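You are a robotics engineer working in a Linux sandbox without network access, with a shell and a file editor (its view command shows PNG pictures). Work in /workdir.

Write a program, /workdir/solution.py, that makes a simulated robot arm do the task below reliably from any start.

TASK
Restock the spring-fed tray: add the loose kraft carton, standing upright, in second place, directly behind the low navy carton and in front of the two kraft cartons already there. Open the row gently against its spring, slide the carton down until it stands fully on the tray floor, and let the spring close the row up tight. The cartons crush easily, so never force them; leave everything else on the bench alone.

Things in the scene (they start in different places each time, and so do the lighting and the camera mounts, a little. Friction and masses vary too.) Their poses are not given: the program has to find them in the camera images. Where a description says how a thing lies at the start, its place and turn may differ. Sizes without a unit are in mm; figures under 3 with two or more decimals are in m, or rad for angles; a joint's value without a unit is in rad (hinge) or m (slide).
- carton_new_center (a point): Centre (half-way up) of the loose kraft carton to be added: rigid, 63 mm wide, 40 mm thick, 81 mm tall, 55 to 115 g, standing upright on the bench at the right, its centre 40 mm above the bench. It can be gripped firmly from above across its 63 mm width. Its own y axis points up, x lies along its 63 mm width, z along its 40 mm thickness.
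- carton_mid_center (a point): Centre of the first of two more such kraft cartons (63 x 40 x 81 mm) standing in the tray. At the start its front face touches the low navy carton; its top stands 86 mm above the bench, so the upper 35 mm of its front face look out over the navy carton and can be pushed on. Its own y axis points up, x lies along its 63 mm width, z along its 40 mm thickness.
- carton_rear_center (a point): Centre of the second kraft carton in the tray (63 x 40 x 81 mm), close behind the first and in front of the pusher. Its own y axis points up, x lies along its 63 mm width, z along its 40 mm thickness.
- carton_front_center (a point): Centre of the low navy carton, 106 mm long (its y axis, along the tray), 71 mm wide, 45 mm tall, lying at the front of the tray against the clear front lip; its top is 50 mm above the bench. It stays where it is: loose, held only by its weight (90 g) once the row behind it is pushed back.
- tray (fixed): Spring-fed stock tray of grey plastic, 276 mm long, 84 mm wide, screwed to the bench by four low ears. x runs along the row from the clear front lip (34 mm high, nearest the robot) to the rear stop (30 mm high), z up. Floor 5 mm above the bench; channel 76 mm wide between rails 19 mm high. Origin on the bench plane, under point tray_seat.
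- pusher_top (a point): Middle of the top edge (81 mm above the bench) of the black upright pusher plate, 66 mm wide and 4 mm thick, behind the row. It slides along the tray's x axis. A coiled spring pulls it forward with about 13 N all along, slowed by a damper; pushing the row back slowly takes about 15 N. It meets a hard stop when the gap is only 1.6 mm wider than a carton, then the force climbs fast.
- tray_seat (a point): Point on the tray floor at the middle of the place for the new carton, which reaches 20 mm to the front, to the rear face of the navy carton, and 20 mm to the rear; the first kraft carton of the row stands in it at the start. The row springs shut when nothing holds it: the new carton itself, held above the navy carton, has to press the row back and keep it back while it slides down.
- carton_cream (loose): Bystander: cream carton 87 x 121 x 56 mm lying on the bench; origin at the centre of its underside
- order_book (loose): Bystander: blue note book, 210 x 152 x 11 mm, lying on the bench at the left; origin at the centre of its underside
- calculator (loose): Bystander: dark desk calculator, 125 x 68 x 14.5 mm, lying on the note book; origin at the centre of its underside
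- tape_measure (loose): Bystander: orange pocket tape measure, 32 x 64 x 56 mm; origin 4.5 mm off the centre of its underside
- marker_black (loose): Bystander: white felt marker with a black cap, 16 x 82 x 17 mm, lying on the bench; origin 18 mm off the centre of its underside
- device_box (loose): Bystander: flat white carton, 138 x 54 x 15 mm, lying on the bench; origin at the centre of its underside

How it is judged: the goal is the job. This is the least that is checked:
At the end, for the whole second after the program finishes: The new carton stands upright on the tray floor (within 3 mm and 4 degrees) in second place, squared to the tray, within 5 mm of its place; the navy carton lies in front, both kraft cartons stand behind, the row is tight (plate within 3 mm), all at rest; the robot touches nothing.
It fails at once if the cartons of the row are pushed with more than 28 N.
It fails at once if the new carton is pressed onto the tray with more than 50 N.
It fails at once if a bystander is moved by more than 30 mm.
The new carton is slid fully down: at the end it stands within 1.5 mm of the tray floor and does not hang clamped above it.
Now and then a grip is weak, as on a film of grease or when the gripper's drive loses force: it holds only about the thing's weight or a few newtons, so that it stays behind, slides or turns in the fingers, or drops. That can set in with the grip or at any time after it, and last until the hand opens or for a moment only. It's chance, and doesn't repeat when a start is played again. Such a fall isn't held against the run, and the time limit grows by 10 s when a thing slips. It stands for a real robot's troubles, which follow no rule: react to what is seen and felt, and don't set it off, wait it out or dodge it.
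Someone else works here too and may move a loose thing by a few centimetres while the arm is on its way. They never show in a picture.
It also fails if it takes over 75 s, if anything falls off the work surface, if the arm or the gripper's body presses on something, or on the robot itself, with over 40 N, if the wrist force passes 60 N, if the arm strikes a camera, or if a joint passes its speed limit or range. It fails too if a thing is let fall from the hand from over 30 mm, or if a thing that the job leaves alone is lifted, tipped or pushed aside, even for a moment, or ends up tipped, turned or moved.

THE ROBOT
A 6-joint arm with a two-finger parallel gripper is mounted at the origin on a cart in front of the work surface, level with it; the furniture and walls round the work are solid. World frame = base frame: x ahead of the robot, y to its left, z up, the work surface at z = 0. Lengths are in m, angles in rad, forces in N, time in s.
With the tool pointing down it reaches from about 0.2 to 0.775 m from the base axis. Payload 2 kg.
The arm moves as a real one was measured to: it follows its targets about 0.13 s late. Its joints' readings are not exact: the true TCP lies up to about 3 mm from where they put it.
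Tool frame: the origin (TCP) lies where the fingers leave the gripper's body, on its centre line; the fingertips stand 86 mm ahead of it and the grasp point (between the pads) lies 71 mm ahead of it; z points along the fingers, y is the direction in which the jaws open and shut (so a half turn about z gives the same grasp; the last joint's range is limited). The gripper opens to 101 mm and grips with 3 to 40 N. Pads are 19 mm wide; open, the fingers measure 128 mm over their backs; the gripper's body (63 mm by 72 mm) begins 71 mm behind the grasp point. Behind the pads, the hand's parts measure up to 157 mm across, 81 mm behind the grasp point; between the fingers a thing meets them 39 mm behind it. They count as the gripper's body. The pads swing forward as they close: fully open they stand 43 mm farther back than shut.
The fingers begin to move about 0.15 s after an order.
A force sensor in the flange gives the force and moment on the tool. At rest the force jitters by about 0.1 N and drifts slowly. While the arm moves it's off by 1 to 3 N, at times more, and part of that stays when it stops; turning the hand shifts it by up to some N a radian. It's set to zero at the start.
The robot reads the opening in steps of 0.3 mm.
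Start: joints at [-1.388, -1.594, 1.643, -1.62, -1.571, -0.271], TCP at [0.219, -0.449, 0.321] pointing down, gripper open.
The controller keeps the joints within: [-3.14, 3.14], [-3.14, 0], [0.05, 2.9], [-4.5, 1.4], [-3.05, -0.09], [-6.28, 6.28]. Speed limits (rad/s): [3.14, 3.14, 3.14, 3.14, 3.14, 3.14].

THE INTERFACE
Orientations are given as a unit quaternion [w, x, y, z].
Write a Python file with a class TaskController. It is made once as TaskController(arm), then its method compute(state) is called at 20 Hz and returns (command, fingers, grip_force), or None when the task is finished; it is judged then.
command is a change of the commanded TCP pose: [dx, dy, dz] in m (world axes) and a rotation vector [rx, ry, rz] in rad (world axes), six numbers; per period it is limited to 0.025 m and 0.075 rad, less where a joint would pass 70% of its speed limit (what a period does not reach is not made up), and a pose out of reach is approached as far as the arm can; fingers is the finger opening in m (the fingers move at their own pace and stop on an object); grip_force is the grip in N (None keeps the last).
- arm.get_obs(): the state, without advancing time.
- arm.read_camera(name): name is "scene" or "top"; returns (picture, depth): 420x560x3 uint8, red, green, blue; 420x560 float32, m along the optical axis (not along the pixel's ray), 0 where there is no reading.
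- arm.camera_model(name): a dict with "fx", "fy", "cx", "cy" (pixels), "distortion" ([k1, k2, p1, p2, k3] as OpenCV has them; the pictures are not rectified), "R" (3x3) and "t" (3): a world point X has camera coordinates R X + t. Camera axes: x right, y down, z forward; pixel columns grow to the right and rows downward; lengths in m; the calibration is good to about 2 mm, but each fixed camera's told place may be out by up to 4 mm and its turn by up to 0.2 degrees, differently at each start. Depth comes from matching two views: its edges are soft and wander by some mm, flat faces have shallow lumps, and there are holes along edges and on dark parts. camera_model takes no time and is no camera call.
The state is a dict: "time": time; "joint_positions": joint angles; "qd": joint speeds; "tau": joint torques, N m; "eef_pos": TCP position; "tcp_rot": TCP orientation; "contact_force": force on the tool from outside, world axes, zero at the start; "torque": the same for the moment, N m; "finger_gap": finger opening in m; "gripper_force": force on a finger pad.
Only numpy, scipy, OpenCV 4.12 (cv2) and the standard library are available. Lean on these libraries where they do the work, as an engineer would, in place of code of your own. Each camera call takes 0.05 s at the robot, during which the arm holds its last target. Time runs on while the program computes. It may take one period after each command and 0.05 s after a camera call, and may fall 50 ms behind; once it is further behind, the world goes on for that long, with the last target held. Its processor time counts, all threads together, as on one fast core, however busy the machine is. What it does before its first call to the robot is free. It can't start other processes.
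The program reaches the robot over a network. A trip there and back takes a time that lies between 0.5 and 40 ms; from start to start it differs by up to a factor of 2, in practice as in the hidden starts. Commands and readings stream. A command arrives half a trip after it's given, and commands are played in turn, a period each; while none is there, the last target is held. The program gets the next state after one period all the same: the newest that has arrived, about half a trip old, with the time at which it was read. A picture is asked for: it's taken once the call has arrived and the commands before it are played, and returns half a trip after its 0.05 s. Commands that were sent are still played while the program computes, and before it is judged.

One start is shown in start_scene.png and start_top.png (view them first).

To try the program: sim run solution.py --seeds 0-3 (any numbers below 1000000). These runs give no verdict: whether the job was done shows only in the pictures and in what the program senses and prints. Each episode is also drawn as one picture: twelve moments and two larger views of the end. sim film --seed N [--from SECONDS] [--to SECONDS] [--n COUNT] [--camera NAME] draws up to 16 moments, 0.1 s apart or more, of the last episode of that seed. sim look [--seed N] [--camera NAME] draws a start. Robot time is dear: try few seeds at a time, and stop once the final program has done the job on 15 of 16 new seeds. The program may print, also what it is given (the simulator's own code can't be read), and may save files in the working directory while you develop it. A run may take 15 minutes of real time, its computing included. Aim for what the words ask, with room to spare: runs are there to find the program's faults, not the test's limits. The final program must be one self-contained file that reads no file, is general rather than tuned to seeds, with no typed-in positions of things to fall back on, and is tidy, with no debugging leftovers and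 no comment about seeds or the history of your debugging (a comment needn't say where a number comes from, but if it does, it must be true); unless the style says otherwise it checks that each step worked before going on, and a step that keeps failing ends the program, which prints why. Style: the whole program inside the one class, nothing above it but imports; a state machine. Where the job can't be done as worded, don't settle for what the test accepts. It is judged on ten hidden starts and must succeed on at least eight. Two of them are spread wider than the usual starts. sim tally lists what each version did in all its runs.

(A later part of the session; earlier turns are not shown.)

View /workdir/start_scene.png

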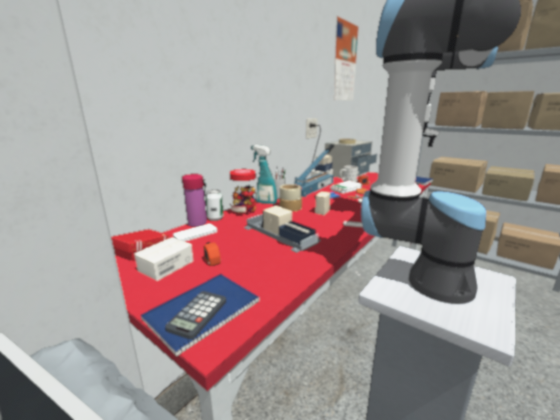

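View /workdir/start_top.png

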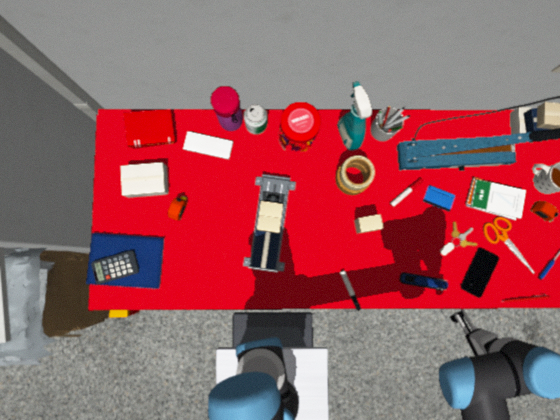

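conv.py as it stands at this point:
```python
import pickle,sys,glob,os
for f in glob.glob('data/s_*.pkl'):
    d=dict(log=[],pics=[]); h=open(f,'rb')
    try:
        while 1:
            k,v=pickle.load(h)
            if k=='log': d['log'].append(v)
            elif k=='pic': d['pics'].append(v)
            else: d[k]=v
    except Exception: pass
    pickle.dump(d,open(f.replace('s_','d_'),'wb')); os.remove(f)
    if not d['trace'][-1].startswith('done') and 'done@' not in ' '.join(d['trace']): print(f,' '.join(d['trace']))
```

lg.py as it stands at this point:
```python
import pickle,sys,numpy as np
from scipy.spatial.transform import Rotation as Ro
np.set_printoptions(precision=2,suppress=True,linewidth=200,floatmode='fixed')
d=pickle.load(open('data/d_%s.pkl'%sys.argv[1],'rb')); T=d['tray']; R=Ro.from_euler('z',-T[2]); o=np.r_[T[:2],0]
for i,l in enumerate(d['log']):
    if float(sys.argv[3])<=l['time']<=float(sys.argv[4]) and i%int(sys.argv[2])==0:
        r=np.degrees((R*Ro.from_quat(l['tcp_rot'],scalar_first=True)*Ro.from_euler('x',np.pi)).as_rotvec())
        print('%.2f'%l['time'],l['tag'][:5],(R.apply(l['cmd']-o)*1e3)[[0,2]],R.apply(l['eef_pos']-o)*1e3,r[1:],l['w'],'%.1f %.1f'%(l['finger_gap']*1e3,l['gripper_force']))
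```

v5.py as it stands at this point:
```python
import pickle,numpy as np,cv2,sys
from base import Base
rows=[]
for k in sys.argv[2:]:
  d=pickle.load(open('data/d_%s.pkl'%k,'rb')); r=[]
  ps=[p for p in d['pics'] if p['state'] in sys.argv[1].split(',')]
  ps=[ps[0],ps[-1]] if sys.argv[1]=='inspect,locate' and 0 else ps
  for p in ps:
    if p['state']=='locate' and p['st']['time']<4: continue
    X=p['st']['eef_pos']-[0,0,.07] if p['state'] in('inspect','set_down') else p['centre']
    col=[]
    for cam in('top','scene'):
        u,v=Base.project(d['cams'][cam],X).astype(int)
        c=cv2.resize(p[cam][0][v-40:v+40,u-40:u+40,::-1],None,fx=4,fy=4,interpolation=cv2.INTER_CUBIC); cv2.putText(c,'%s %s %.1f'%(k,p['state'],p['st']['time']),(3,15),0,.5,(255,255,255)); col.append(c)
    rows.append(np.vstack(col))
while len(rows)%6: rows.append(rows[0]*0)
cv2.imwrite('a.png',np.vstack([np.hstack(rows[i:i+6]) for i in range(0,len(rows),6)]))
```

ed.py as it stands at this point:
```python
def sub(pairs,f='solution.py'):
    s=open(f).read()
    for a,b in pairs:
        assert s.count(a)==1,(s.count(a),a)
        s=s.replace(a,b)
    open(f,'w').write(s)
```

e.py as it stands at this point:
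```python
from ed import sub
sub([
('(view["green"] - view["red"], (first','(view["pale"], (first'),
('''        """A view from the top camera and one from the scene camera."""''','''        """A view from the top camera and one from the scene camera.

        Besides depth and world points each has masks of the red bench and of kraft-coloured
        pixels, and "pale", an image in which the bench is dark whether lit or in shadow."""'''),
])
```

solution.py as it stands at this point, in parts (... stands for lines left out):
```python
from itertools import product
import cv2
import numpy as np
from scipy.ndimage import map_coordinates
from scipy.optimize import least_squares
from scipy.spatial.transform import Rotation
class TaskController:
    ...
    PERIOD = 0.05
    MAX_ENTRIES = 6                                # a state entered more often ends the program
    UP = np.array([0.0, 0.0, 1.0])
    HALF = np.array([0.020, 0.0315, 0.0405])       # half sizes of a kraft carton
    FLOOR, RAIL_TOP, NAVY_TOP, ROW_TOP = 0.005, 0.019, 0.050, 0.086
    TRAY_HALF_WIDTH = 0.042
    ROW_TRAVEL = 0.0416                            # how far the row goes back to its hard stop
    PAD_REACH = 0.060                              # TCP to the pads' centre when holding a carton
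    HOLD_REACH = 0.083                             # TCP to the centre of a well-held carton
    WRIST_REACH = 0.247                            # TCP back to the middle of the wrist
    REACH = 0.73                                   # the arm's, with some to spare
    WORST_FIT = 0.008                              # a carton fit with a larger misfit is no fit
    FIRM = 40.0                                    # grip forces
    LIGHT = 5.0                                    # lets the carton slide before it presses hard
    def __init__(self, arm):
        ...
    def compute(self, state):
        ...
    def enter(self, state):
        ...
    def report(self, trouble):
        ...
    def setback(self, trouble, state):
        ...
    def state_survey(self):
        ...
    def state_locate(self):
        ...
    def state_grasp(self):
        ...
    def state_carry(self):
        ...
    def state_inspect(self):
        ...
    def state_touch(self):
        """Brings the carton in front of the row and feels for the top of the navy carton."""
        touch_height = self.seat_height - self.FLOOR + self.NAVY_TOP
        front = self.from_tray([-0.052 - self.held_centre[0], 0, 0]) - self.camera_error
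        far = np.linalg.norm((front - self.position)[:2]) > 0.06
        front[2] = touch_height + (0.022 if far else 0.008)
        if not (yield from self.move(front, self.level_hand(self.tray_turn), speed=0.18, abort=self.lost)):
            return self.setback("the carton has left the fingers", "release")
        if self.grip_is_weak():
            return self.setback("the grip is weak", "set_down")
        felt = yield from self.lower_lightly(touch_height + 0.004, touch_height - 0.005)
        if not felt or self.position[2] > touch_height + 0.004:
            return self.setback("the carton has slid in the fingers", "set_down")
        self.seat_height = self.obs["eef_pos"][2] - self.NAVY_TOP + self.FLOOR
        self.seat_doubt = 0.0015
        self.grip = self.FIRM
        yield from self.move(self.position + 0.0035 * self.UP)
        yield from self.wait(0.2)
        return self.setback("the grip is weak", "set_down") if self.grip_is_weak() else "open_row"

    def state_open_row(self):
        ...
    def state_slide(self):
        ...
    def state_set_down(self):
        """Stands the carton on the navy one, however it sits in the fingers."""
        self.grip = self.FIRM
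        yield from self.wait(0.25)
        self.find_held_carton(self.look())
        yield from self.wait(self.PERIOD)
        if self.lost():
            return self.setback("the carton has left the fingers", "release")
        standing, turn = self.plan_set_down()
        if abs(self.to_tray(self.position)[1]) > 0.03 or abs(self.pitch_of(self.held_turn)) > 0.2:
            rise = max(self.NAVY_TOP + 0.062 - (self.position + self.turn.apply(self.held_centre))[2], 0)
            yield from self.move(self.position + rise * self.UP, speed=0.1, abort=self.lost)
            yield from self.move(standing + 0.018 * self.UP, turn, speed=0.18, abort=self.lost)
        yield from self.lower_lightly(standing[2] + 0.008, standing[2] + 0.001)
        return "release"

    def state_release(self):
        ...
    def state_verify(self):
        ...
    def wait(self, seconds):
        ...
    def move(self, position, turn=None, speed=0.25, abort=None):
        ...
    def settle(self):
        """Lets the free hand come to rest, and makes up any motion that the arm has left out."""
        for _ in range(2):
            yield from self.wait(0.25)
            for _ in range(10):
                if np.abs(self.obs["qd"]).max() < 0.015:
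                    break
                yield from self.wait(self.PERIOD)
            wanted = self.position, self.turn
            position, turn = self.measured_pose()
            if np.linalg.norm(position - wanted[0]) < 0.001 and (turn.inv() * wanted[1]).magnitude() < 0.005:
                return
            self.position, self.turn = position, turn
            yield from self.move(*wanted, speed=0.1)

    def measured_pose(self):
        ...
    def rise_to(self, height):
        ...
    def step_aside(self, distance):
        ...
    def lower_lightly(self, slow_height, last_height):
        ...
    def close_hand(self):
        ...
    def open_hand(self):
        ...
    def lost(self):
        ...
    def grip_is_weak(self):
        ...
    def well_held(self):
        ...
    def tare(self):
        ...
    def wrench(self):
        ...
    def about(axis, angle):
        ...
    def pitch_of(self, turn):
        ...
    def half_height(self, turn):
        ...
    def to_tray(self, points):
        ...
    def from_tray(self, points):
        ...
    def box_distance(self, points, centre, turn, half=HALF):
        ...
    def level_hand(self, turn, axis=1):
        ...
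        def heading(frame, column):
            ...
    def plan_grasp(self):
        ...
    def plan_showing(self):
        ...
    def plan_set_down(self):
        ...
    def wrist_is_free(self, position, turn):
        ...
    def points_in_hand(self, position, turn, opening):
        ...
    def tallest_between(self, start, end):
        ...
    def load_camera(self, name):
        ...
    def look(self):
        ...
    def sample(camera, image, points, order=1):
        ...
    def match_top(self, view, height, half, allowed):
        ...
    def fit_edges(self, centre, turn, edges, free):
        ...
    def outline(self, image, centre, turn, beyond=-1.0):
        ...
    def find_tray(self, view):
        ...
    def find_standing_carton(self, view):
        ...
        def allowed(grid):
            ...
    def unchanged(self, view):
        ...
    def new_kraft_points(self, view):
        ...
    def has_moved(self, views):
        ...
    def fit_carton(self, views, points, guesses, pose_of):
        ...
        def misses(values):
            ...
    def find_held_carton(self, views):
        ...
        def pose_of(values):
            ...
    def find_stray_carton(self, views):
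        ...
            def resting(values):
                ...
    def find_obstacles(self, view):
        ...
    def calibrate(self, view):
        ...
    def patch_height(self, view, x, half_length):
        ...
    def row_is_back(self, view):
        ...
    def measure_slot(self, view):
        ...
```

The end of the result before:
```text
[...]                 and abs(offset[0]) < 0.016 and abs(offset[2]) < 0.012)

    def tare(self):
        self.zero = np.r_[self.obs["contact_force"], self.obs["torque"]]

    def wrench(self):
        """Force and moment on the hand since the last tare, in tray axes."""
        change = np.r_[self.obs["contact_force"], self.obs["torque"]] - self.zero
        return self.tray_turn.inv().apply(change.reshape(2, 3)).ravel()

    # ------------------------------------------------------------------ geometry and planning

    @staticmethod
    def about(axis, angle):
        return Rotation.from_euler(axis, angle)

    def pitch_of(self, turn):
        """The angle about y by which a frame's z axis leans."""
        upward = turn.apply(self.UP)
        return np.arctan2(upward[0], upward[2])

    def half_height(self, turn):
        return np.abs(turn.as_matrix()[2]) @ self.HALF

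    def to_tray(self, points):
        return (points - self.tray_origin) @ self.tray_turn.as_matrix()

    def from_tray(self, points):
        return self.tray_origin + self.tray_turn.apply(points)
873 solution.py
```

```bash
cd /workdir; rm -f faults.json; sim run solution.py --seeds 200-207 | grep -v drawn
```

```text
seed 200: ran (29.82 s, 0.42 s of it while the program computed)
  peaks (forces smoothed over 0.04 s; joint_speed as a share of its limit): {'wrist_N': 23.57, 'joint_speed': 0.53}
  printed:
    Done: the carton is in second place, 0.1 mm off the tray's centre line.
seed 201: ran (29.88 s, 0.29 s of it while the program computed)
  peaks (forces smoothed over 0.04 s; joint_speed as a share of its limit): {'wrist_N': 21.41, 'joint_speed': 0.21}
  printed:
    Done: the carton is in second place, 0.9 mm off the tray's centre line.
seed 202: ran (29.57 s, 0.36 s of it while the program computed)
  peaks (forces smoothed over 0.04 s; joint_speed as a share of its limit): {'wrist_N': 26.44, 'joint_speed': 0.29}
  printed:
    Done: the carton is in second place, 0.7 mm off the tray's centre line.
seed 203: ran (36.78 s, 0.46 s of it while the program computed)
  peaks (forces smoothed over 0.04 s; joint_speed as a share of its limit): {'wrist_N': 27.47, 'joint_speed': 0.25}; upsets: ['carton_new was moved 23 mm at 1.7 s']
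  printed:
    20.2 s, slide: the carton is caught above the tray floor
    Done: the carton is in second place, 0.2 mm off the tray's centre line.
seed 204: ran (40.1 s, 0.39 s of it while the program computed)
  peaks (forces smoothed over 0.04 s; joint_speed as a share of its limit): {'wrist_N': 24.96, 'joint_speed': 0.28}
  printed:
    12.7 s, touch: the carton has slid in the fingers
    Done: the carton is in second place, 0.6 mm off the tray's centre line.
seed 205: ran (29.48 s, 0.25 s of it while the program computed)
  peaks (forces smoothed over 0.04 s; joint_speed as a share of its limit): {'wrist_N': 24.37, 'joint_speed': 0.49}; upsets: ['carton_new was moved 21 mm at 1.1 s']
  printed:
    Done: the carton is in second place, 0.3 mm off the tray's centre line.
seed 206: ran (39.51 s, 0.47 s of it while the program computed)
  peaks (forces smoothed over 0.04 s; joint_speed as a share of its limit): {'wrist_N': 23.3, 'joint_speed': 0.35}; upsets: ['carton_new was moved 22 mm at 1.5 s']
  printed:
    12.0 s, touch: the carton has slid in the fingers
    Done: the carton is in second place, 0.6 mm off the tray's centre line.
seed 207: ran (36.83 s, 0.4 s of it while the program computed)
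  peaks (forces smoothed over 0.04 s; joint_speed as a share of its limit): {'wrist_N': 25.22, 'joint_speed': 0.53}; upsets: ['carton_new was moved 16 mm at 0.8 s']
  printed:
    5.6 s, carry: the carton has left the fingers
    Done: the carton is in second place, 1.1 mm off the tray's centre line.
8 run
```

```bash
cd /workdir; echo '{"limit":23}' > faults.json; sim run dev.py --seeds 203-204 | grep -v drawn;  sim run dev.py --seeds 206 | grep -v drawn; python3 conv.py >/dev/null
```

```text
seed 203: ran (24.33 s, 0.25 s of it while the program computed)
  peaks (forces smoothed over 0.04 s; joint_speed as a share of its limit): {'wrist_N': 22.4, 'joint_speed': 0.25}; upsets: ['carton_new was moved 23 mm at 1.5 s']
  printed:
    key 17890 None
    survey@0.0 locate@0.0 grasp@2.1 [bench [ 519.9 -232.5   40.5] [-47.   0.   0.]] carry@5.5 inspect@7.5 [cal found 1.00 y -115] touch@8.0 [held [  1.8  -3.  -82.7] [ 0.   2.3 -0. ] err [0.5 3.3 0. ]] open_row@11.8 [seat 128.7] slide@16.6
    open_row max push 16.1 press 8.4; slide max push 19.3 press 13.0; 
seed 204: ran (24.32 s, 0.29 s of it while the program computed)
  peaks (forces smoothed over 0.04 s; joint_speed as a share of its limit): {'wrist_N': 20.52, 'joint_speed': 0.28}
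  printed:
    key 15673 None
    survey@0.0 locate@0.0 grasp@2.9 [bench [ 533.7 -296.    40.5] [38.5  0.   0. ]] carry@6.2 inspect@9.6 [cal found 1.00 y -115] touch@10.0 [held [  6.3   2.3 -81.8] [-0.  -3.2 -0. ] err [-0.4 -2.6  0. ]] open_row@13.9 [seat 128.8] slide@18.8
    open_row max push 16.6 press 8.1; slide max push 18.6 press 9.6; 
2 run
seed 206: ran (24.37 s, 0.42 s of it while the program computed)
  peaks (forces smoothed over 0.04 s; joint_speed as a share of its limit): {'wrist_N': 15.88, 'joint_speed': 0.35}; upsets: ['carton_new was moved 22 mm at 1.5 s']
  printed:
    key 30083 None
    7.4 s, inspect: the carton is not straight in the fingers
    survey@0.0 locate@0.0 grasp@2.1 [bench [ 509.9 -241.4   40.5] [4. 0. 0.]] carry@5.4 inspect@6.9 set_down@7.4 [held [ -6.6   4.8 -76.6] [ 0.   9.3 -0. ] err [0. 0. 0.]] release@11.3 [z 174.5 hold 16.0 seated False] locate@12.4 grasp@13.7 [astray [451.  -68.1  90.5] [-7.5  0.   0. ]] carry@17.4 inspect@18.8 [cal found 1.00 y -115] touch@19.2 [held [ -0.4   4.2 -80.7] [ 0.  -2.3 -0. ] err [-0.3 -2.5 -0. ]]
1 run
```

```bash
cd /workdir; python3 lg.py 17890 1 18.6 21.2; python3 lg.py 30083 3 21.5 23.1; python3 v5.py inspect,set_down 30083
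```

View /workdir/a.png

```text
18.61 slide [  2.02 170.47] [  1.00  -3.31 170.69] [-0.83  0.57] [-13.63  -0.20   8.99   0.04   4.82   0.01] 62.4 44.6
18.66 slide [  2.00 170.32] [  0.98  -3.32 170.54] [-0.83  0.56] [-13.46   0.05   8.69   0.05   4.73   0.00] 62.4 44.6
18.71 slide [  1.99 170.17] [  0.96  -3.31 170.39] [-0.84  0.56] [-13.11   0.23   8.74   0.05   4.66   0.01] 62.4 44.5
18.76 slide [  1.99 170.02] [  0.96  -3.32 170.25] [-0.84  0.56] [-12.84  -0.16   8.63   0.06   4.60   0.00] 62.4 44.5
18.81 slide [  1.99 169.87] [  0.95  -3.32 170.10] [-0.84  0.56] [-12.75  -0.05   8.66   0.06   4.55   0.00] 62.4 44.5
18.86 slide [  1.99 169.72] [  0.94  -3.32 169.95] [-0.84  0.56] [-12.70   0.06   8.35   0.06   4.53   0.01] 62.4 44.5
18.91 slide [  1.99 169.57] [  0.94  -3.33 169.80] [-0.84  0.56] [-12.61  -0.23   8.61   0.06   4.51   0.01] 62.4 44.5
18.96 slide [  1.99 169.42] [  0.94  -3.32 169.65] [-0.84  0.56] [-12.67   0.02   8.60   0.05   4.50   0.01] 62.4 44.5
19.01 slide [  1.99 169.27] [  0.94  -3.33 169.50] [-0.84  0.56] [-12.81   0.18   8.54   0.05   4.49   0.02] 62.4 44.5
19.06 slide [  1.99 169.12] [  0.94  -3.33 169.35] [-0.84  0.56] [-12.73   0.09   8.30   0.05   4.50   0.01] 62.4 44.5
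19.11 slide [  1.99 168.97] [  0.94  -3.33 169.20] [-0.84  0.56] [-12.87   0.01   8.32   0.05   4.50   0.01] 62.4 44.5
19.16 slide [  1.99 168.82] [  0.94  -3.33 169.05] [-0.84  0.56] [-12.91  -0.27   8.34   0.05   4.51   0.02] 62.4 44.5
19.21 slide [  1.98 168.67] [  0.93  -3.33 168.90] [-0.84  0.56] [-12.89  -0.31   8.56   0.05   4.50   0.01] 62.4 44.5
19.26 slide [  1.98 168.52] [  0.93  -3.33 168.75] [-0.84  0.56] [-12.85  -0.40   8.59   0.04   4.49   0.01] 62.4 44.5
19.31 slide [  1.98 168.35] [  0.93  -3.33 168.59] [-0.84  0.56] [-12.67  -0.49   8.59   0.04   4.49   0.01] 62.4 44.5
19.36 slide [  1.98 168.11] [  0.93  -3.33 168.44] [-0.84  0.56] [-12.80  -0.34   8.47   0.05   4.48   0.00] 62.4 44.5
19.41 slide [  1.98 167.81] [  0.93  -3.33 168.29] [-0.84  0.56] [-12.63  -0.38   8.52   0.04   4.48   0.00] 62.4 44.5
19.46 slide [  1.98 167.45] [  0.92  -3.33 168.12] [-0.84  0.56] [-12.71  -0.21   8.67   0.04   4.50   0.00] 62.4 44.5
19.51 slide [  1.98 167.00] [  0.93  -3.33 167.92] [-0.84  0.56] [-12.57  -0.28   8.46   0.04   4.51   0.00] 62.4 44.5
19.56 slide [  1.99 166.45] [  0.92  -3.33 167.68] [-0.84  0.56] [-12.30  -0.29   8.44   0.04   4.53   0.01] 62.4 44.5
19.61 slide [  2.00 165.78] [  0.93  -3.33 167.36] [-0.84  0.56] [-12.18  -0.25   8.63   0.03   4.54  -0.00] 62.4 44.5
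19.66 slide [  2.01 164.96] [  0.92  -3.33 166.98] [-0.84  0.56] [-12.38  -0.47   8.86   0.04   4.55  -0.00] 62.4 44.5
19.71 slide [  2.00 163.96] [  0.93  -3.33 166.52] [-0.84  0.56] [-13.17  -0.40   8.91   0.03   4.58   0.01] 62.4 44.5
19.76 slide [  2.00 162.86] [  0.92  -3.34 165.94] [-0.84  0.56] [-12.77  -0.19   9.06   0.03   4.61   0.00] 62.4 44.5
19.81 slide [  2.00 161.76] [  0.92  -3.33 165.25] [-0.84  0.56] [-12.81  -0.54   9.16   0.05   4.65   0.00] 62.4 44.5
19.86 slide [  1.99 160.66] [  0.92  -3.34 164.40] [-0.84  0.56] [-13.13  -0.14   8.67   0.02   4.66   0.00] 62.4 44.5
19.91 slide [  1.99 159.56] [  0.92  -3.34 163.43] [-0.84  0.56] [-12.83  -0.76   8.72   0.04   4.65   0.00] 62.4 44.5
19.96 slide [  1.99 158.46] [  0.91  -3.33 162.38] [-0.84  0.56] [-12.68  -0.32   9.10   0.04   4.64   0.00] 62.4 44.5
20.01 slide [  1.98 157.36] [  0.91  -3.33 161.31] [-0.84  0.56] [-13.26  -0.72   8.34   0.03   4.62   0.00] 62.4 44.5
20.06 slide [  1.97 156.26] [  0.90  -3.34 160.22] [-0.84  0.56] [-12.92  -0.35   8.61   0.04   4.62   0.00] 62.4 44.5
20.11 slide [  1.97 155.16] [  0.90  -3.33 159.12] [-0.84  0.56] [-12.88  -0.57   8.77   0.04   4.61  -0.01] 62.4 44.5
20.16 slide [  1.96 154.06] [  0.89  -3.34 158.02] [-0.84  0.56] [-13.00  -1.03   8.33   0.04   4.61   0.01] 62.4 44.5
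20.21 slide [  1.96 152.96] [  0.89  -3.33 156.92] [-0.84  0.56] [-12.92  -0.54   8.93   0.03   4.60   0.01] 62.4 44.5
20.26 slide [  1.95 151.86] [  0.88  -3.34 155.82] [-0.84  0.56] [-13.25  -0.03   8.92   0.04   4.60   0.01] 62.4 44.5
20.31 slide [  1.94 150.76] [  0.87  -3.33 154.71] [-0.83  0.56] [-12.97  -0.03   9.08   0.02   4.60   0.00] 62.4 44.5
20.36 slide [  1.94 149.66] [  0.87  -3.34 153.62] [-0.83  0.56] [-12.92   0.14   8.79   0.02   4.60   0.00] 62.4 44.5
20.41 slide [  1.93 148.56] [  0.86  -3.34 152.52] [-0.83  0.56] [-13.30  -0.04   8.78   0.02   4.58   0.01] 62.4 44.5
20.46 slide [  1.92 147.46] [  0.85  -3.34 151.41] [-0.83  0.56] [-13.08  -0.16   8.76   0.02   4.59  -0.00] 62.4 44.5
20.51 slide [  1.91 146.53] [  0.85  -3.34 150.31] [-0.83  0.56] [-12.97  -0.18   9.01   0.04   4.59   0.01] 62.4 44.5
20.56 slide [  1.91 145.84] [  0.84  -3.34 149.21] [-0.83  0.56] [-12.75  -0.13   8.84   0.02   4.58   0.01] 62.4 44.5
20.61 slide [  1.91 145.32] [  0.83  -3.33 148.12] [-0.83  0.56] [-12.75  -0.24   8.59   0.03   4.55  -0.00] 62.4 44.5
20.66 slide [  1.92 144.93] [  0.82  -3.34 147.12] [-0.83  0.56] [-12.59  -0.70   8.67   0.03   4.51  -0.00] 62.4 44.5
20.71 slide [  1.92 144.64] [  0.82  -3.34 146.26] [-0.83  0.56] [-12.28  -0.23   8.57   0.04   4.50  -0.00] 62.4 44.5
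20.76 slide [  1.93 144.41] [  0.82  -3.34 145.57] [-0.83  0.56] [-12.40  -0.31   8.44   0.03   4.50  -0.00] 62.4 44.5
20.81 slide [  1.94 144.19] [  0.81  -3.34 145.03] [-0.83  0.56] [-12.36  -0.30   8.64   0.03   4.51   0.00] 62.4 44.5
20.86 slide [  1.94 143.96] [  0.82  -3.34 144.61] [-0.83  0.56] [-12.50  -0.39   8.55   0.04   4.52   0.01] 62.4 44.5
20.91 slide [  1.93 143.74] [  0.82  -3.34 144.28] [-0.83  0.56] [-13.08  -0.52   8.88   0.02   4.57   0.00] 62.4 44.5
20.96 slide [  1.93 143.51] [  0.82  -3.34 144.01] [-0.83  0.56] [-13.00  -0.12   8.61   0.01   4.60   0.00] 62.4 44.5
21.01 slide [  1.92 143.29] [  0.82  -3.34 143.77] [-0.83  0.56] [-13.02   0.01   8.97   0.03   4.62  -0.00] 62.4 44.5
21.06 slide [  1.92 143.06] [  0.82  -3.34 143.53] [-0.83  0.56] [-12.81   0.04   8.81   0.03   4.61   0.00] 62.4 44.5
21.11 slide [  1.91 142.84] [  0.82  -3.34 143.31] [-0.83  0.56] [-13.07  -0.45   8.88   0.02   4.62   0.00] 62.4 44.5
21.16 slide [  1.90 142.61] [  0.81  -3.34 143.07] [-0.83  0.56] [-13.15  -0.41   8.77   0.03   4.61   0.00] 62.4 44.5
21.60 touch [-51.60 182.30] [-51.63   2.48 186.42] [0.01 0.00] [ 0.07  0.46  0.35  0.01 -0.03  0.01] 62.9 10.3
21.75 touch [-51.60 179.00] [-51.63   2.49 183.12] [0.01 0.00] [ 0.08  0.68  0.24  0.01 -0.02  0.02] 62.9 10.3
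21.90 touch [-51.60 176.55] [-51.63   2.49 179.82] [0.01 0.00] [-0.27  0.99  0.11  0.02 -0.01  0.04] 62.9 10.3
22.05 touch [-51.60 175.80] [-51.66   2.50 177.06] [0.02 0.00] [-0.22  1.08 -0.06  0.02 -0.01  0.03] 62.9 10.3
22.20 touch [-51.60 175.05] [-51.64   2.49 175.98] [0.01 0.00] [-0.38  0.91  0.58  0.03 -0.02  0.04] 62.9 10.3
22.35 touch [-51.60 174.30] [-51.64   2.49 175.20] [0.01 0.00] [-0.12  0.92 -0.06  0.01 -0.01  0.04] 62.9 10.3
22.50 touch [-51.60 173.55] [-51.63   2.49 174.45] [0.01 0.00] [-0.06  0.75  0.26  0.02 -0.01  0.04] 62.9 10.3
22.65 touch [-51.60 172.80] [-51.64   2.49 173.70] [0.01 0.00] [-0.09  0.65  0.44  0.02 -0.03  0.02] 62.9 10.3
22.80 touch [-51.60 172.80] [-51.48   2.48 173.41] [-0.04  0.00] [-2.95  1.50 10.55  0.49  0.96  0.03] 63.2 6.5
22.95 touch [-51.60 175.39] [-51.33   2.47 173.60] [-0.09  0.01] [-5.60  2.49 16.91  0.81  1.87  0.02] 62.6 37.6
```

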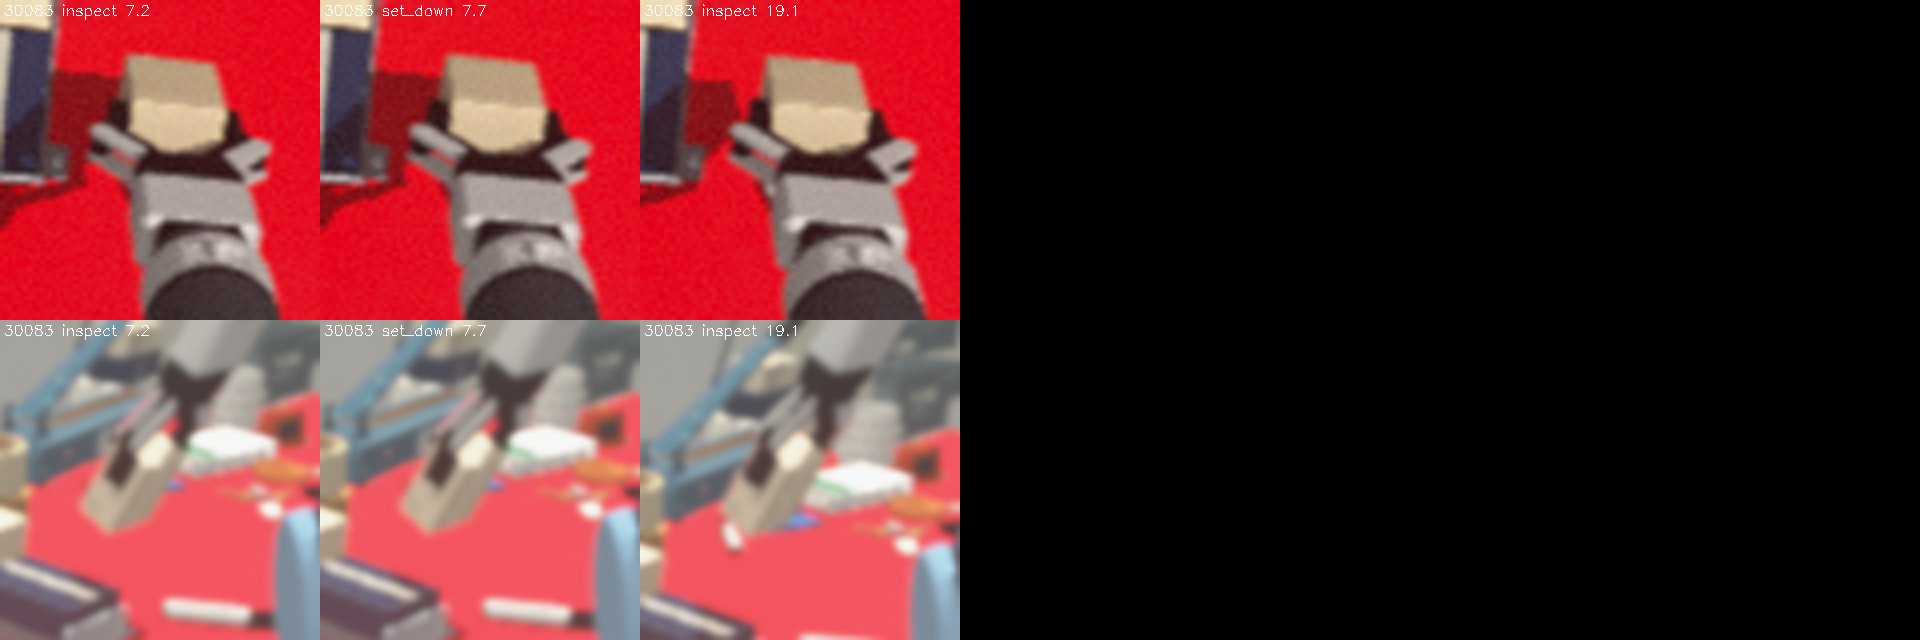

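```bash
cd /workdir; python3 - <<'E'
import pickle,glob,numpy as np
for f in sorted(glob.glob('data/d_*.pkl')):
    L=pickle.load(open(f,'rb'))['log']; w=[l['w'][2] for l in L if l['tag'] in('touch',)]
    print(f[7:12],'%.1f'%max(w or [0]),end=' | ')
E
```

```text
15496 17.8 | 15673 16.5 | 1731. 16.9 | 1734. 18.5 | 1734b 18.5 | 17890 17.9 | 1858. 17.4 | 24530 15.9 | 26005 16.0 | 27043 18.0 | 29786 19.4 | 30083 16.9 | 31203 19.2 | 39791 16.9 | 43664 17.1 | 4930. 11.9 | 5616. 18.1 | 6390. 16.6 | 6728. 17.3 | 774.p 18.8 |
```

```bash
cd /workdir; cat > e.py <<'E'
from ed import sub
sub([
('''        self.grip = self.FIRM
        yield from self.move(self.position + 0.0035 * self.UP)
        yield from self.wait(0.2)
''','''        yield from self.move(self.position + 0.0035 * self.UP)
        yield from self.wait(0.1)
        self.grip = self.FIRM
        yield from self.wait(0.35)
'''),
('''        self.grip = self.FIRM
        yield from self.wait(0.25)
        self.find_held''','''        yield from self.wait(0.25)
        self.find_held'''),
('''            rise = max(self.NAVY_TOP + 0.062''','''            self.grip = self.FIRM
            rise = max(self.NAVY_TOP + 0.062'''),
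])
E
python3 e.py; echo '{}' > faults.json; sim run dev.py --seeds 208 | grep -v drawn; python3 conv.py; python3 - <<'E'
import pickle,glob,os
f=max(glob.glob('/workdir/data/d_*.pkl'),key=os.path.getmtime); print('touch peak',max(l['w'][2] for l in pickle.load(open(f,'rb'))['log'] if l['tag']=='touch'))
E
sim run solution.py --seeds 300-307 | grep -v drawn
```

```text
seed 208: ran (29.17 s, 0.37 s of it while the program computed)
  peaks (forces smoothed over 0.04 s; joint_speed as a share of its limit): {'wrist_N': 22.6, 'joint_speed': 0.26}
  printed:
    key 14403 None
    Done: the carton is in second place, 1.3 mm off the tray's centre line.
    survey@0.0 locate@0.1 grasp@2.2 [bench [ 533.8 -343.1   40.5] [6.8 0.  0. ]] carry@5.4 inspect@7.6 [cal found 1.00 y -115] touch@8.0 [held [  1.9  -7.3 -82.8] [ 0.  -5.2  0. ] err [ 0.  -0.8 -0. ]] open_row@12.1 [seat 128.8] slide@16.6 release@25.1 [z 129.1 hold 15.5 seated True] verify@26.5 [slot rise 4.5 off 1.3] done@27.7
    open_row max push 18.2 press 13.7; slide max push 18.7 press 16.4; 
1 run
touch peak 11.495718701918904
seed 300: ran (30.13 s, 0.32 s of it while the program computed)
  peaks (forces smoothed over 0.04 s; joint_speed as a share of its limit): {'wrist_N': 25.06, 'joint_speed': 0.32}; upsets: ['carton_new was moved 15 mm at 1.2 s']
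  printed:
    Done: the carton is in second place, 0.2 mm off the tray's centre line.
seed 301: ran (46.43 s, 0.5 s of it while the program computed)
  peaks (forces smoothed over 0.04 s; joint_speed as a share of its limit): {'wrist_N': 26.77, 'joint_speed': 0.32}; upsets: ['carton_new was moved 23 mm at 1.8 s']
  printed:
    21.6 s, slide: the carton is caught above the tray floor
    28.0 s, open_row: the carton gave way in the fingers
    Done: the carton is in second place, 0.2 mm off the tray's centre line.
seed 302: ran (28.36 s, 0.29 s of it while the program computed)
  peaks (forces smoothed over 0.04 s; joint_speed as a share of its limit): {'wrist_N': 22.01, 'joint_speed': 0.3}; upsets: ['carton_new was moved 35 mm at 1.1 s']
  printed:
    Done: the carton is in second place, 2.1 mm off the tray's centre line.
seed 303: ran (29.0 s, 0.29 s of it while the program computed)
  peaks (forces smoothed over 0.04 s; joint_speed as a share of its limit): {'wrist_N': 25.08, 'joint_speed': 0.43}
  printed:
    Done: the carton is in second place, 0.7 mm off the tray's centre line.
seed 304: ran (29.7 s, 0.28 s of it while the program computed)
  peaks (forces smoothed over 0.04 s; joint_speed as a share of its limit): {'wrist_N': 22.52, 'joint_speed': 0.47}
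  printed:
    Done: the carton is in second place, 0.5 mm off the tray's centre line.
seed 305: ran (30.32 s, 0.33 s of it while the program computed)
  peaks (forces smoothed over 0.04 s; joint_speed as a share of its limit): {'wrist_N': 23.92, 'joint_speed': 0.47}; upsets: ['carton_new was moved 32 mm at 0.9 s']
  printed:
    Done: the carton is in second place, 0.7 mm off the tray's centre line.
seed 306: ran (39.83 s, 0.48 s of it while the program computed)
  peaks (forces smoothed over 0.04 s; joint_speed as a share of its limit): {'wrist_N': 24.73, 'joint_speed': 0.35}; upsets: ['carton_new was moved 31 mm at 0.8 s']
  printed:
    7.8 s, inspect: the carton is not straight in the fingers
    Done: the carton is in second place, 0.4 mm off the tray's centre line.
seed 307: ran (29.19 s, 0.33 s of it while the program computed)
  peaks (forces smoothed over 0.04 s; joint_speed as a share of its limit): {'wrist_N': 23.57, 'joint_speed': 0.25}
  printed:
    Done: the carton is in second place, 0.8 mm off the tray's centre line.
8 run
```

```bash
cd /workdir; sim run solution.py --seeds 308-315 | grep -v drawn; python3 - <<'E'
import cv2,glob,numpy as np
t=[]
for s in range(300,316):
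    im=cv2.imread(sorted(glob.glob('/workdir/pics/film_*_%d.png'%s))[-1])
    c=np.vstack([im[820:1000,170:410],im[850:1000,780:1020]]); cv2.putText(c,str(s),(3,15),0,.5,(255,255,255)); t.append(c)
cv2.imwrite('/workdir/a.png',np.vstack([np.hstack(t[:8]),np.hstack(t[8:])]))
E
sim tally
```

View /workdir/a.png

```text
seed 308: ran (30.03 s, 0.27 s of it while the program computed)
  peaks (forces smoothed over 0.04 s; joint_speed as a share of its limit): {'wrist_N': 25.07, 'joint_speed': 0.38}; upsets: ['carton_new was moved 21 mm at 1.5 s']
  printed:
    Done: the carton is in second place, 0.6 mm off the tray's centre line.
seed 309: ran (30.3 s, 0.39 s of it while the program computed)
  peaks (forces smoothed over 0.04 s; joint_speed as a share of its limit): {'wrist_N': 22.05, 'joint_speed': 0.25}
  printed:
    Done: the carton is in second place, 1.6 mm off the tray's centre line.
seed 310: ran (55.27 s, 0.68 s of it while the program computed)
  peaks (forces smoothed over 0.04 s; joint_speed as a share of its limit): {'wrist_N': 30.32, 'joint_speed': 0.23}
  printed:
    17.8 s, slide: the carton is caught above the tray floor
    26.8 s, touch: the grip is weak
    Done: the carton is in second place, 0.2 mm off the tray's centre line.
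seed 311: ran (29.41 s, 0.39 s of it while the program computed)
  peaks (forces smoothed over 0.04 s; joint_speed as a share of its limit): {'wrist_N': 25.07, 'joint_speed': 0.26}
  printed:
    Done: the carton is in second place, 0.7 mm off the tray's centre line.
seed 312: ran (29.2 s, 0.3 s of it while the program computed)
  peaks (forces smoothed over 0.04 s; joint_speed as a share of its limit): {'wrist_N': 24.33, 'joint_speed': 0.27}; upsets: ['carton_new was moved 31 mm at 1.5 s']
  printed:
    Done: the carton is in second place, 0.4 mm off the tray's centre line.
seed 313: ran (29.63 s, 0.34 s of it while the program computed)
  peaks (forces smoothed over 0.04 s; joint_speed as a share of its limit): {'wrist_N': 25.49, 'joint_speed': 0.32}; upsets: ['carton_new was moved 16 mm at 0.8 s']
  printed:
    Done: the carton is in second place, 0.4 mm off the tray's centre line.
seed 314: ran (28.89 s, 0.3 s of it while the program computed)
  peaks (forces smoothed over 0.04 s; joint_speed as a share of its limit): {'wrist_N': 22.37, 'joint_speed': 0.36}; upsets: ['carton_new was moved 18 mm at 1.4 s']
  printed:
    Done: the carton is in second place, 0.4 mm off the tray's centre line.
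seed 315: ran (29.02 s, 0.27 s of it while the program computed)
  peaks (forces smoothed over 0.04 s; joint_speed as a share of its limit): {'wrist_N': 23.29, 'joint_speed': 0.22}
  printed:
    Done: the carton is in second place, 0.7 mm off the tray's centre line.
8 run
version 1, probe.py: 8 runs, on seeds 0-7; peak wrist force 0 N, highest fall 0 mm, largest shift of a thing to be left alone 1 mm
version 2, exp1.py: 2 runs, on seeds 0-1; peak wrist force 52 N, highest fall 0 mm, largest shift of a thing to be left alone 1 mm
version 3, dev.py: 4 runs, on seeds 0-3; peak wrist force 30 N, highest fall 0 mm, largest shift of a thing to be left alone 1 mm
version 4, dev.py: 1 runs, on seeds 0; peak wrist force 26 N, highest fall 0 mm, largest shift of a thing to be left alone 1 mm
version 5, dev.py: 14 runs, on seeds 0-7; peak wrist force 62 N, highest fall 84 mm, largest shift of a thing to be left alone 1 mm
version 6, dev.py: 11 runs, on seeds 0-7; peak wrist force 63 N, highest fall 75 mm, largest shift of a thing to be left alone 1 mm
version 7, dev.py: 13 runs, on seeds 100-107,203-204,206,208; peak wrist force 27 N, highest fall 0 mm, largest shift of a thing to be left alone 1 mm
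version 8, solution.py: 8 runs, on seeds 200-207; peak wrist force 28 N, highest fall 0 mm, largest shift of a thing to be left alone 1 mm
version 9, solution.py as it stands: 16 runs, on seeds 300-315; peak wrist force 30 N, highest fall 0 mm, largest shift of a thing to be left alone 1 mm
```

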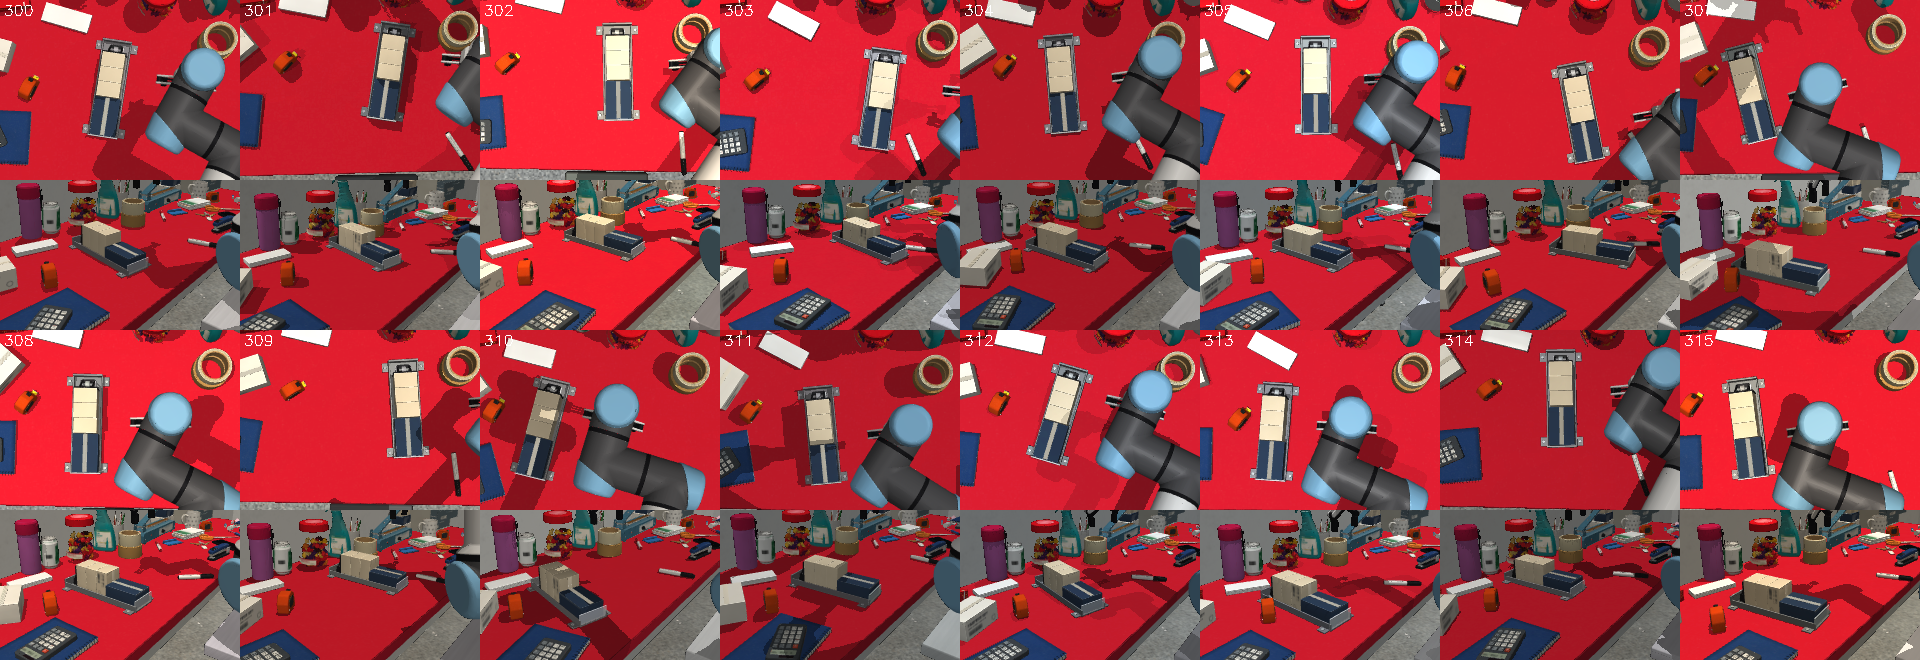

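```bash
cd /workdir; echo '{"limit":24}' > faults.json; sim run dev.py --seeds 310 | grep -v drawn; sim run dev.py --seeds 301 | grep -v drawn; python3 conv.py >/dev/null; ls -t data/d_* | head -2
```

```text
seed 310: ran (25.34 s, 0.46 s of it while the program computed)
  peaks (forces smoothed over 0.04 s; joint_speed as a share of its limit): {'wrist_N': 19.64, 'joint_speed': 0.23}
  printed:
    key 5628 None
    11.3 s, touch: the carton has slid in the fingers
    survey@0.0 locate@0.0 grasp@1.9 [bench [ 481.  -276.7   40.5] [-68.   0.   0.]] carry@5.1 inspect@8.1 [cal found 1.00 y -115] touch@8.6 [held [ -0.3  -7.1 -87.2] [-0.   2.6  0. ] err [ 0.1  0.4 -0. ]] set_down@11.3 [held [ -0.3  -7.1 -87.2] [-0.   2.6  0. ] err [ 0.1  0.4 -0. ]] release@12.2 [z 178.6 hold 16.0 seated False] locate@13.3 grasp@14.6 [astray [449.5 181.3  90.5] [164.6   0.    0. ]] carry@18.3 touch@18.5 [held [ -0.   0. -83.] [  0.  -0. 180.] err [ 0.1  0.4 -0. ]] open_row@21.2 [seat 128.4]
    open_row max push 18.2 press 11.4; 
1 run
seed 301: ran (25.37 s, 0.48 s of it while the program computed)
  peaks (forces smoothed over 0.04 s; joint_speed as a share of its limit): {'wrist_N': 18.65, 'joint_speed': 0.31}; upsets: ['carton_new was moved 23 mm at 1.8 s']
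  printed:
    key 12367 None
    survey@0.0 locate@0.1 grasp@3.0 [bench [ 454.8 -237.6   40.5] [38.8  0.   0. ]] carry@6.3 inspect@8.3 [cal found 1.00 y -115] touch@8.8 [held [  6.9  -3.2 -81.5] [-0.   0.2 -0. ] err [-1.2 -6.4 -0. ]] open_row@12.9 [seat 128.5] slide@17.9
    open_row max push 16.4 press 8.1; slide max push 18.7 press 9.7; 
1 run
data/d_5628.pkl
data/d_12367.pkl
```

```bash
cd /workdir; python3 lg.py 5628 2 8.5 11.6; python3 lg.py 5628 6 21.2 24
```

```text
8.63 touch [-104.84  188.89] [-106.14 -115.00  188.66] [-25.77   0.00] [-2.68  0.28 -1.01 -0.01  0.81  0.11] 62.1 50.7
8.73 touch [-101.36  189.33] [-105.88 -114.35  188.63] [-25.61  -0.00] [-2.99  0.41 -1.08 -0.07  0.84  0.09] 62.1 50.7
8.83 touch [-96.17 189.97] [-104.17 -110.69  188.87] [-24.77  -0.01] [-3.45  0.27 -1.72 -0.09  0.83  0.08] 62.1 50.7
8.93 touch [-89.76 190.77] [-100.52 -103.12  189.42] [-23.06  -0.01] [-2.91 -0.00 -1.17 -0.10  0.77  0.09] 62.1 50.7
9.03 touch [-82.61 191.66] [-95.24 -92.15 190.15] [-20.59  -0.00] [-3.42  0.36 -1.21 -0.07  0.68  0.10] 62.1 50.7
9.13 touch [-75.22 192.58] [-88.78 -78.73 191.01] [-17.57   0.00] [-2.58  0.43 -1.00 -0.05  0.57  0.11] 62.1 50.7
9.23 touch [-68.07 193.47] [-81.64 -63.84 191.92] [-14.23   0.01] [-2.72  0.78 -0.99 -0.04  0.46  0.14] 62.1 50.7
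9.33 touch [-61.65 194.27] [-74.34 -48.52 192.83] [-10.80   0.02] [-3.58  0.57 -0.26  0.00  0.33  0.13] 62.1 50.7
9.43 touch [-56.46 194.91] [-67.35 -33.82 193.66] [-7.50  0.02] [-3.76  0.28 -1.51  0.01  0.22  0.14] 62.1 50.7
9.53 touch [-52.99 195.34] [-61.17 -20.78 194.38] [-4.58  0.02] [-2.67  0.65 -1.06  0.04  0.10  0.13] 62.1 50.7
9.63 touch [-51.72 195.50] [-56.29 -10.43 194.92] [-2.26  0.01] [-3.16  0.43 -1.04  0.06  0.01  0.14] 62.1 50.7
9.73 touch [-51.72 195.50] [-53.16  -3.80 195.24] [-0.78  0.01] [-3.56  1.15 -0.80  0.08 -0.04  0.14] 62.1 50.7
9.83 touch [-51.72 195.50] [-52.01  -1.21 195.35] [-0.19  0.00] [-3.71  0.92 -1.21  0.02 -0.02  0.14] 62.6 31.3
9.93 touch [-51.72 195.50] [-51.79  -0.58 195.39] [-0.03  0.00] [-3.81  0.81 -1.39 -0.01  0.00  0.14] 62.9 17.7
10.03 touch [-51.72 195.50] [-51.75  -0.44 195.43] [-0.00  0.00] [-3.46  0.87 -1.16 -0.01 -0.01  0.14] 62.9 10.2
10.13 touch [-51.72 195.50] [-51.75  -0.41 195.44] [0.01 0.00] [-3.81  0.81 -1.16 -0.01  0.00  0.14] 62.9 10.2
10.23 touch [-51.72 195.50] [-51.75  -0.41 195.44] [0.01 0.00] [-3.89  0.68 -1.31 -0.01 -0.01  0.15] 62.9 10.2
10.33 touch [-51.72 194.40] [-51.75  -0.40 195.45] [0.01 0.00] [0.00 0.00 0.00 0.00 0.00 0.00] 62.9 10.2
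10.43 touch [-51.72 192.20] [-51.73  -0.39 195.30] [0.00 0.00] [ 0.21  0.03  0.55  0.00 -0.00  0.00] 62.9 10.2
10.53 touch [-51.72 190.00] [-51.73  -0.39 193.92] [0.00 0.00] [-0.18  0.12  0.72  0.02 -0.03  0.02] 62.9 10.2
10.63 touch [-51.72 187.80] [-51.74  -0.40 191.89] [0.01 0.00] [-0.17  0.11  0.75  0.02 -0.02  0.01] 62.9 10.2
10.73 touch [-51.72 185.60] [-51.75  -0.40 189.72] [0.01 0.00] [ 0.21  0.00  0.77  0.02 -0.03  0.02] 62.9 10.2
10.83 touch [-51.72 183.40] [-51.75  -0.40 187.53] [0.01 0.00] [ 0.02  0.23  0.65  0.02 -0.03  0.01] 62.9 10.2
10.93 touch [-51.72 181.20] [-51.75  -0.40 185.33] [0.01 0.00] [-0.30  0.67  0.83  0.02 -0.04  0.03] 62.9 10.2
11.03 touch [-51.72 179.00] [-51.75  -0.40 183.14] [0.01 0.00] [ 0.48 -0.01  0.58 -0.00 -0.06  0.01] 62.9 7.4
11.13 touch [-51.72 177.90] [-51.75  -0.40 180.93] [0.01 0.00] [-3.27 -0.56 10.97 -0.22  0.88 -0.00] 63.2 6.8
11.23 touch [-51.72 177.90] [-51.51  -0.34 179.46] [-0.07  0.00] [-2.30 -0.98 10.88 -0.43  0.62  0.01] 63.2 4.6
11.33 set_d [-51.72 177.90] [-51.49  -0.34 178.72] [-0.07  0.00] [-2.27 -0.73 11.11 -0.47  0.64  0.02] 63.2 4.7
11.43 set_d [-51.72 177.90] [-51.47  -0.34 178.56] [-0.08  0.00] [-2.17 -0.85 11.45 -0.49  0.65  0.02] 63.2 4.8
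11.53 set_d [-51.72 177.90] [-51.46  -0.34 178.55] [-0.08  0.00] [-2.35 -0.96 12.07 -0.53  0.71  0.01] 63.2 4.8
21.23 open_ [-50.20 176.35] [-52.03  -0.41 176.30] [0.01 0.00] [-0.12 -0.18  0.23 -0.00  0.01 -0.01] 62.4 50.3
21.52 open_ [-44.80 176.35] [-48.24  -0.40 176.30] [0.01 0.00] [-0.60  0.08  0.01  0.01  0.01  0.01] 62.4 50.3
21.82 open_ [-39.40 176.35] [-42.86  -0.40 176.30] [0.01 0.00] [-0.43 -0.14  0.21 -0.00  0.00  0.02] 62.4 50.3
22.12 open_ [-34.21 176.37] [-38.57  -0.33 175.96] [0.20 0.01] [-17.65  -1.66  11.32  -0.63   5.57  -0.23] 62.4 51.3
22.43 open_ [-29.42 176.46] [-33.85  -0.28 175.97] [-0.01 -0.09] [-17.29  -2.28   8.93  -0.71   5.39  -0.17] 62.4 51.2
22.73 open_ [-24.64 176.49] [-29.10  -0.23 175.92] [-0.34 -0.20] [-16.07  -1.81   7.55  -0.57   5.24  -0.07] 62.4 51.1
23.02 open_ [-19.65 176.51] [-24.36  -0.21 175.84] [-0.67 -0.24] [-16.12  -1.12   6.56  -0.55   5.31  -0.01] 62.4 51.0
23.32 open_ [-14.25 176.57] [-19.19  -0.21 175.83] [-0.76 -0.25] [-16.14  -1.93   5.88  -0.52   5.33  -0.01] 62.4 51.0
23.62 open_ [ -8.85 176.57] [-13.81  -0.21 175.83] [-0.76 -0.25] [-16.42  -1.41   5.56  -0.52   5.34   0.01] 62.4 50.9
23.93 open_ [ -3.45 176.57] [ -8.42  -0.21 175.82] [-0.76 -0.24] [-15.86  -1.67   5.78  -0.51   5.37  -0.02] 62.4 50.9
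```

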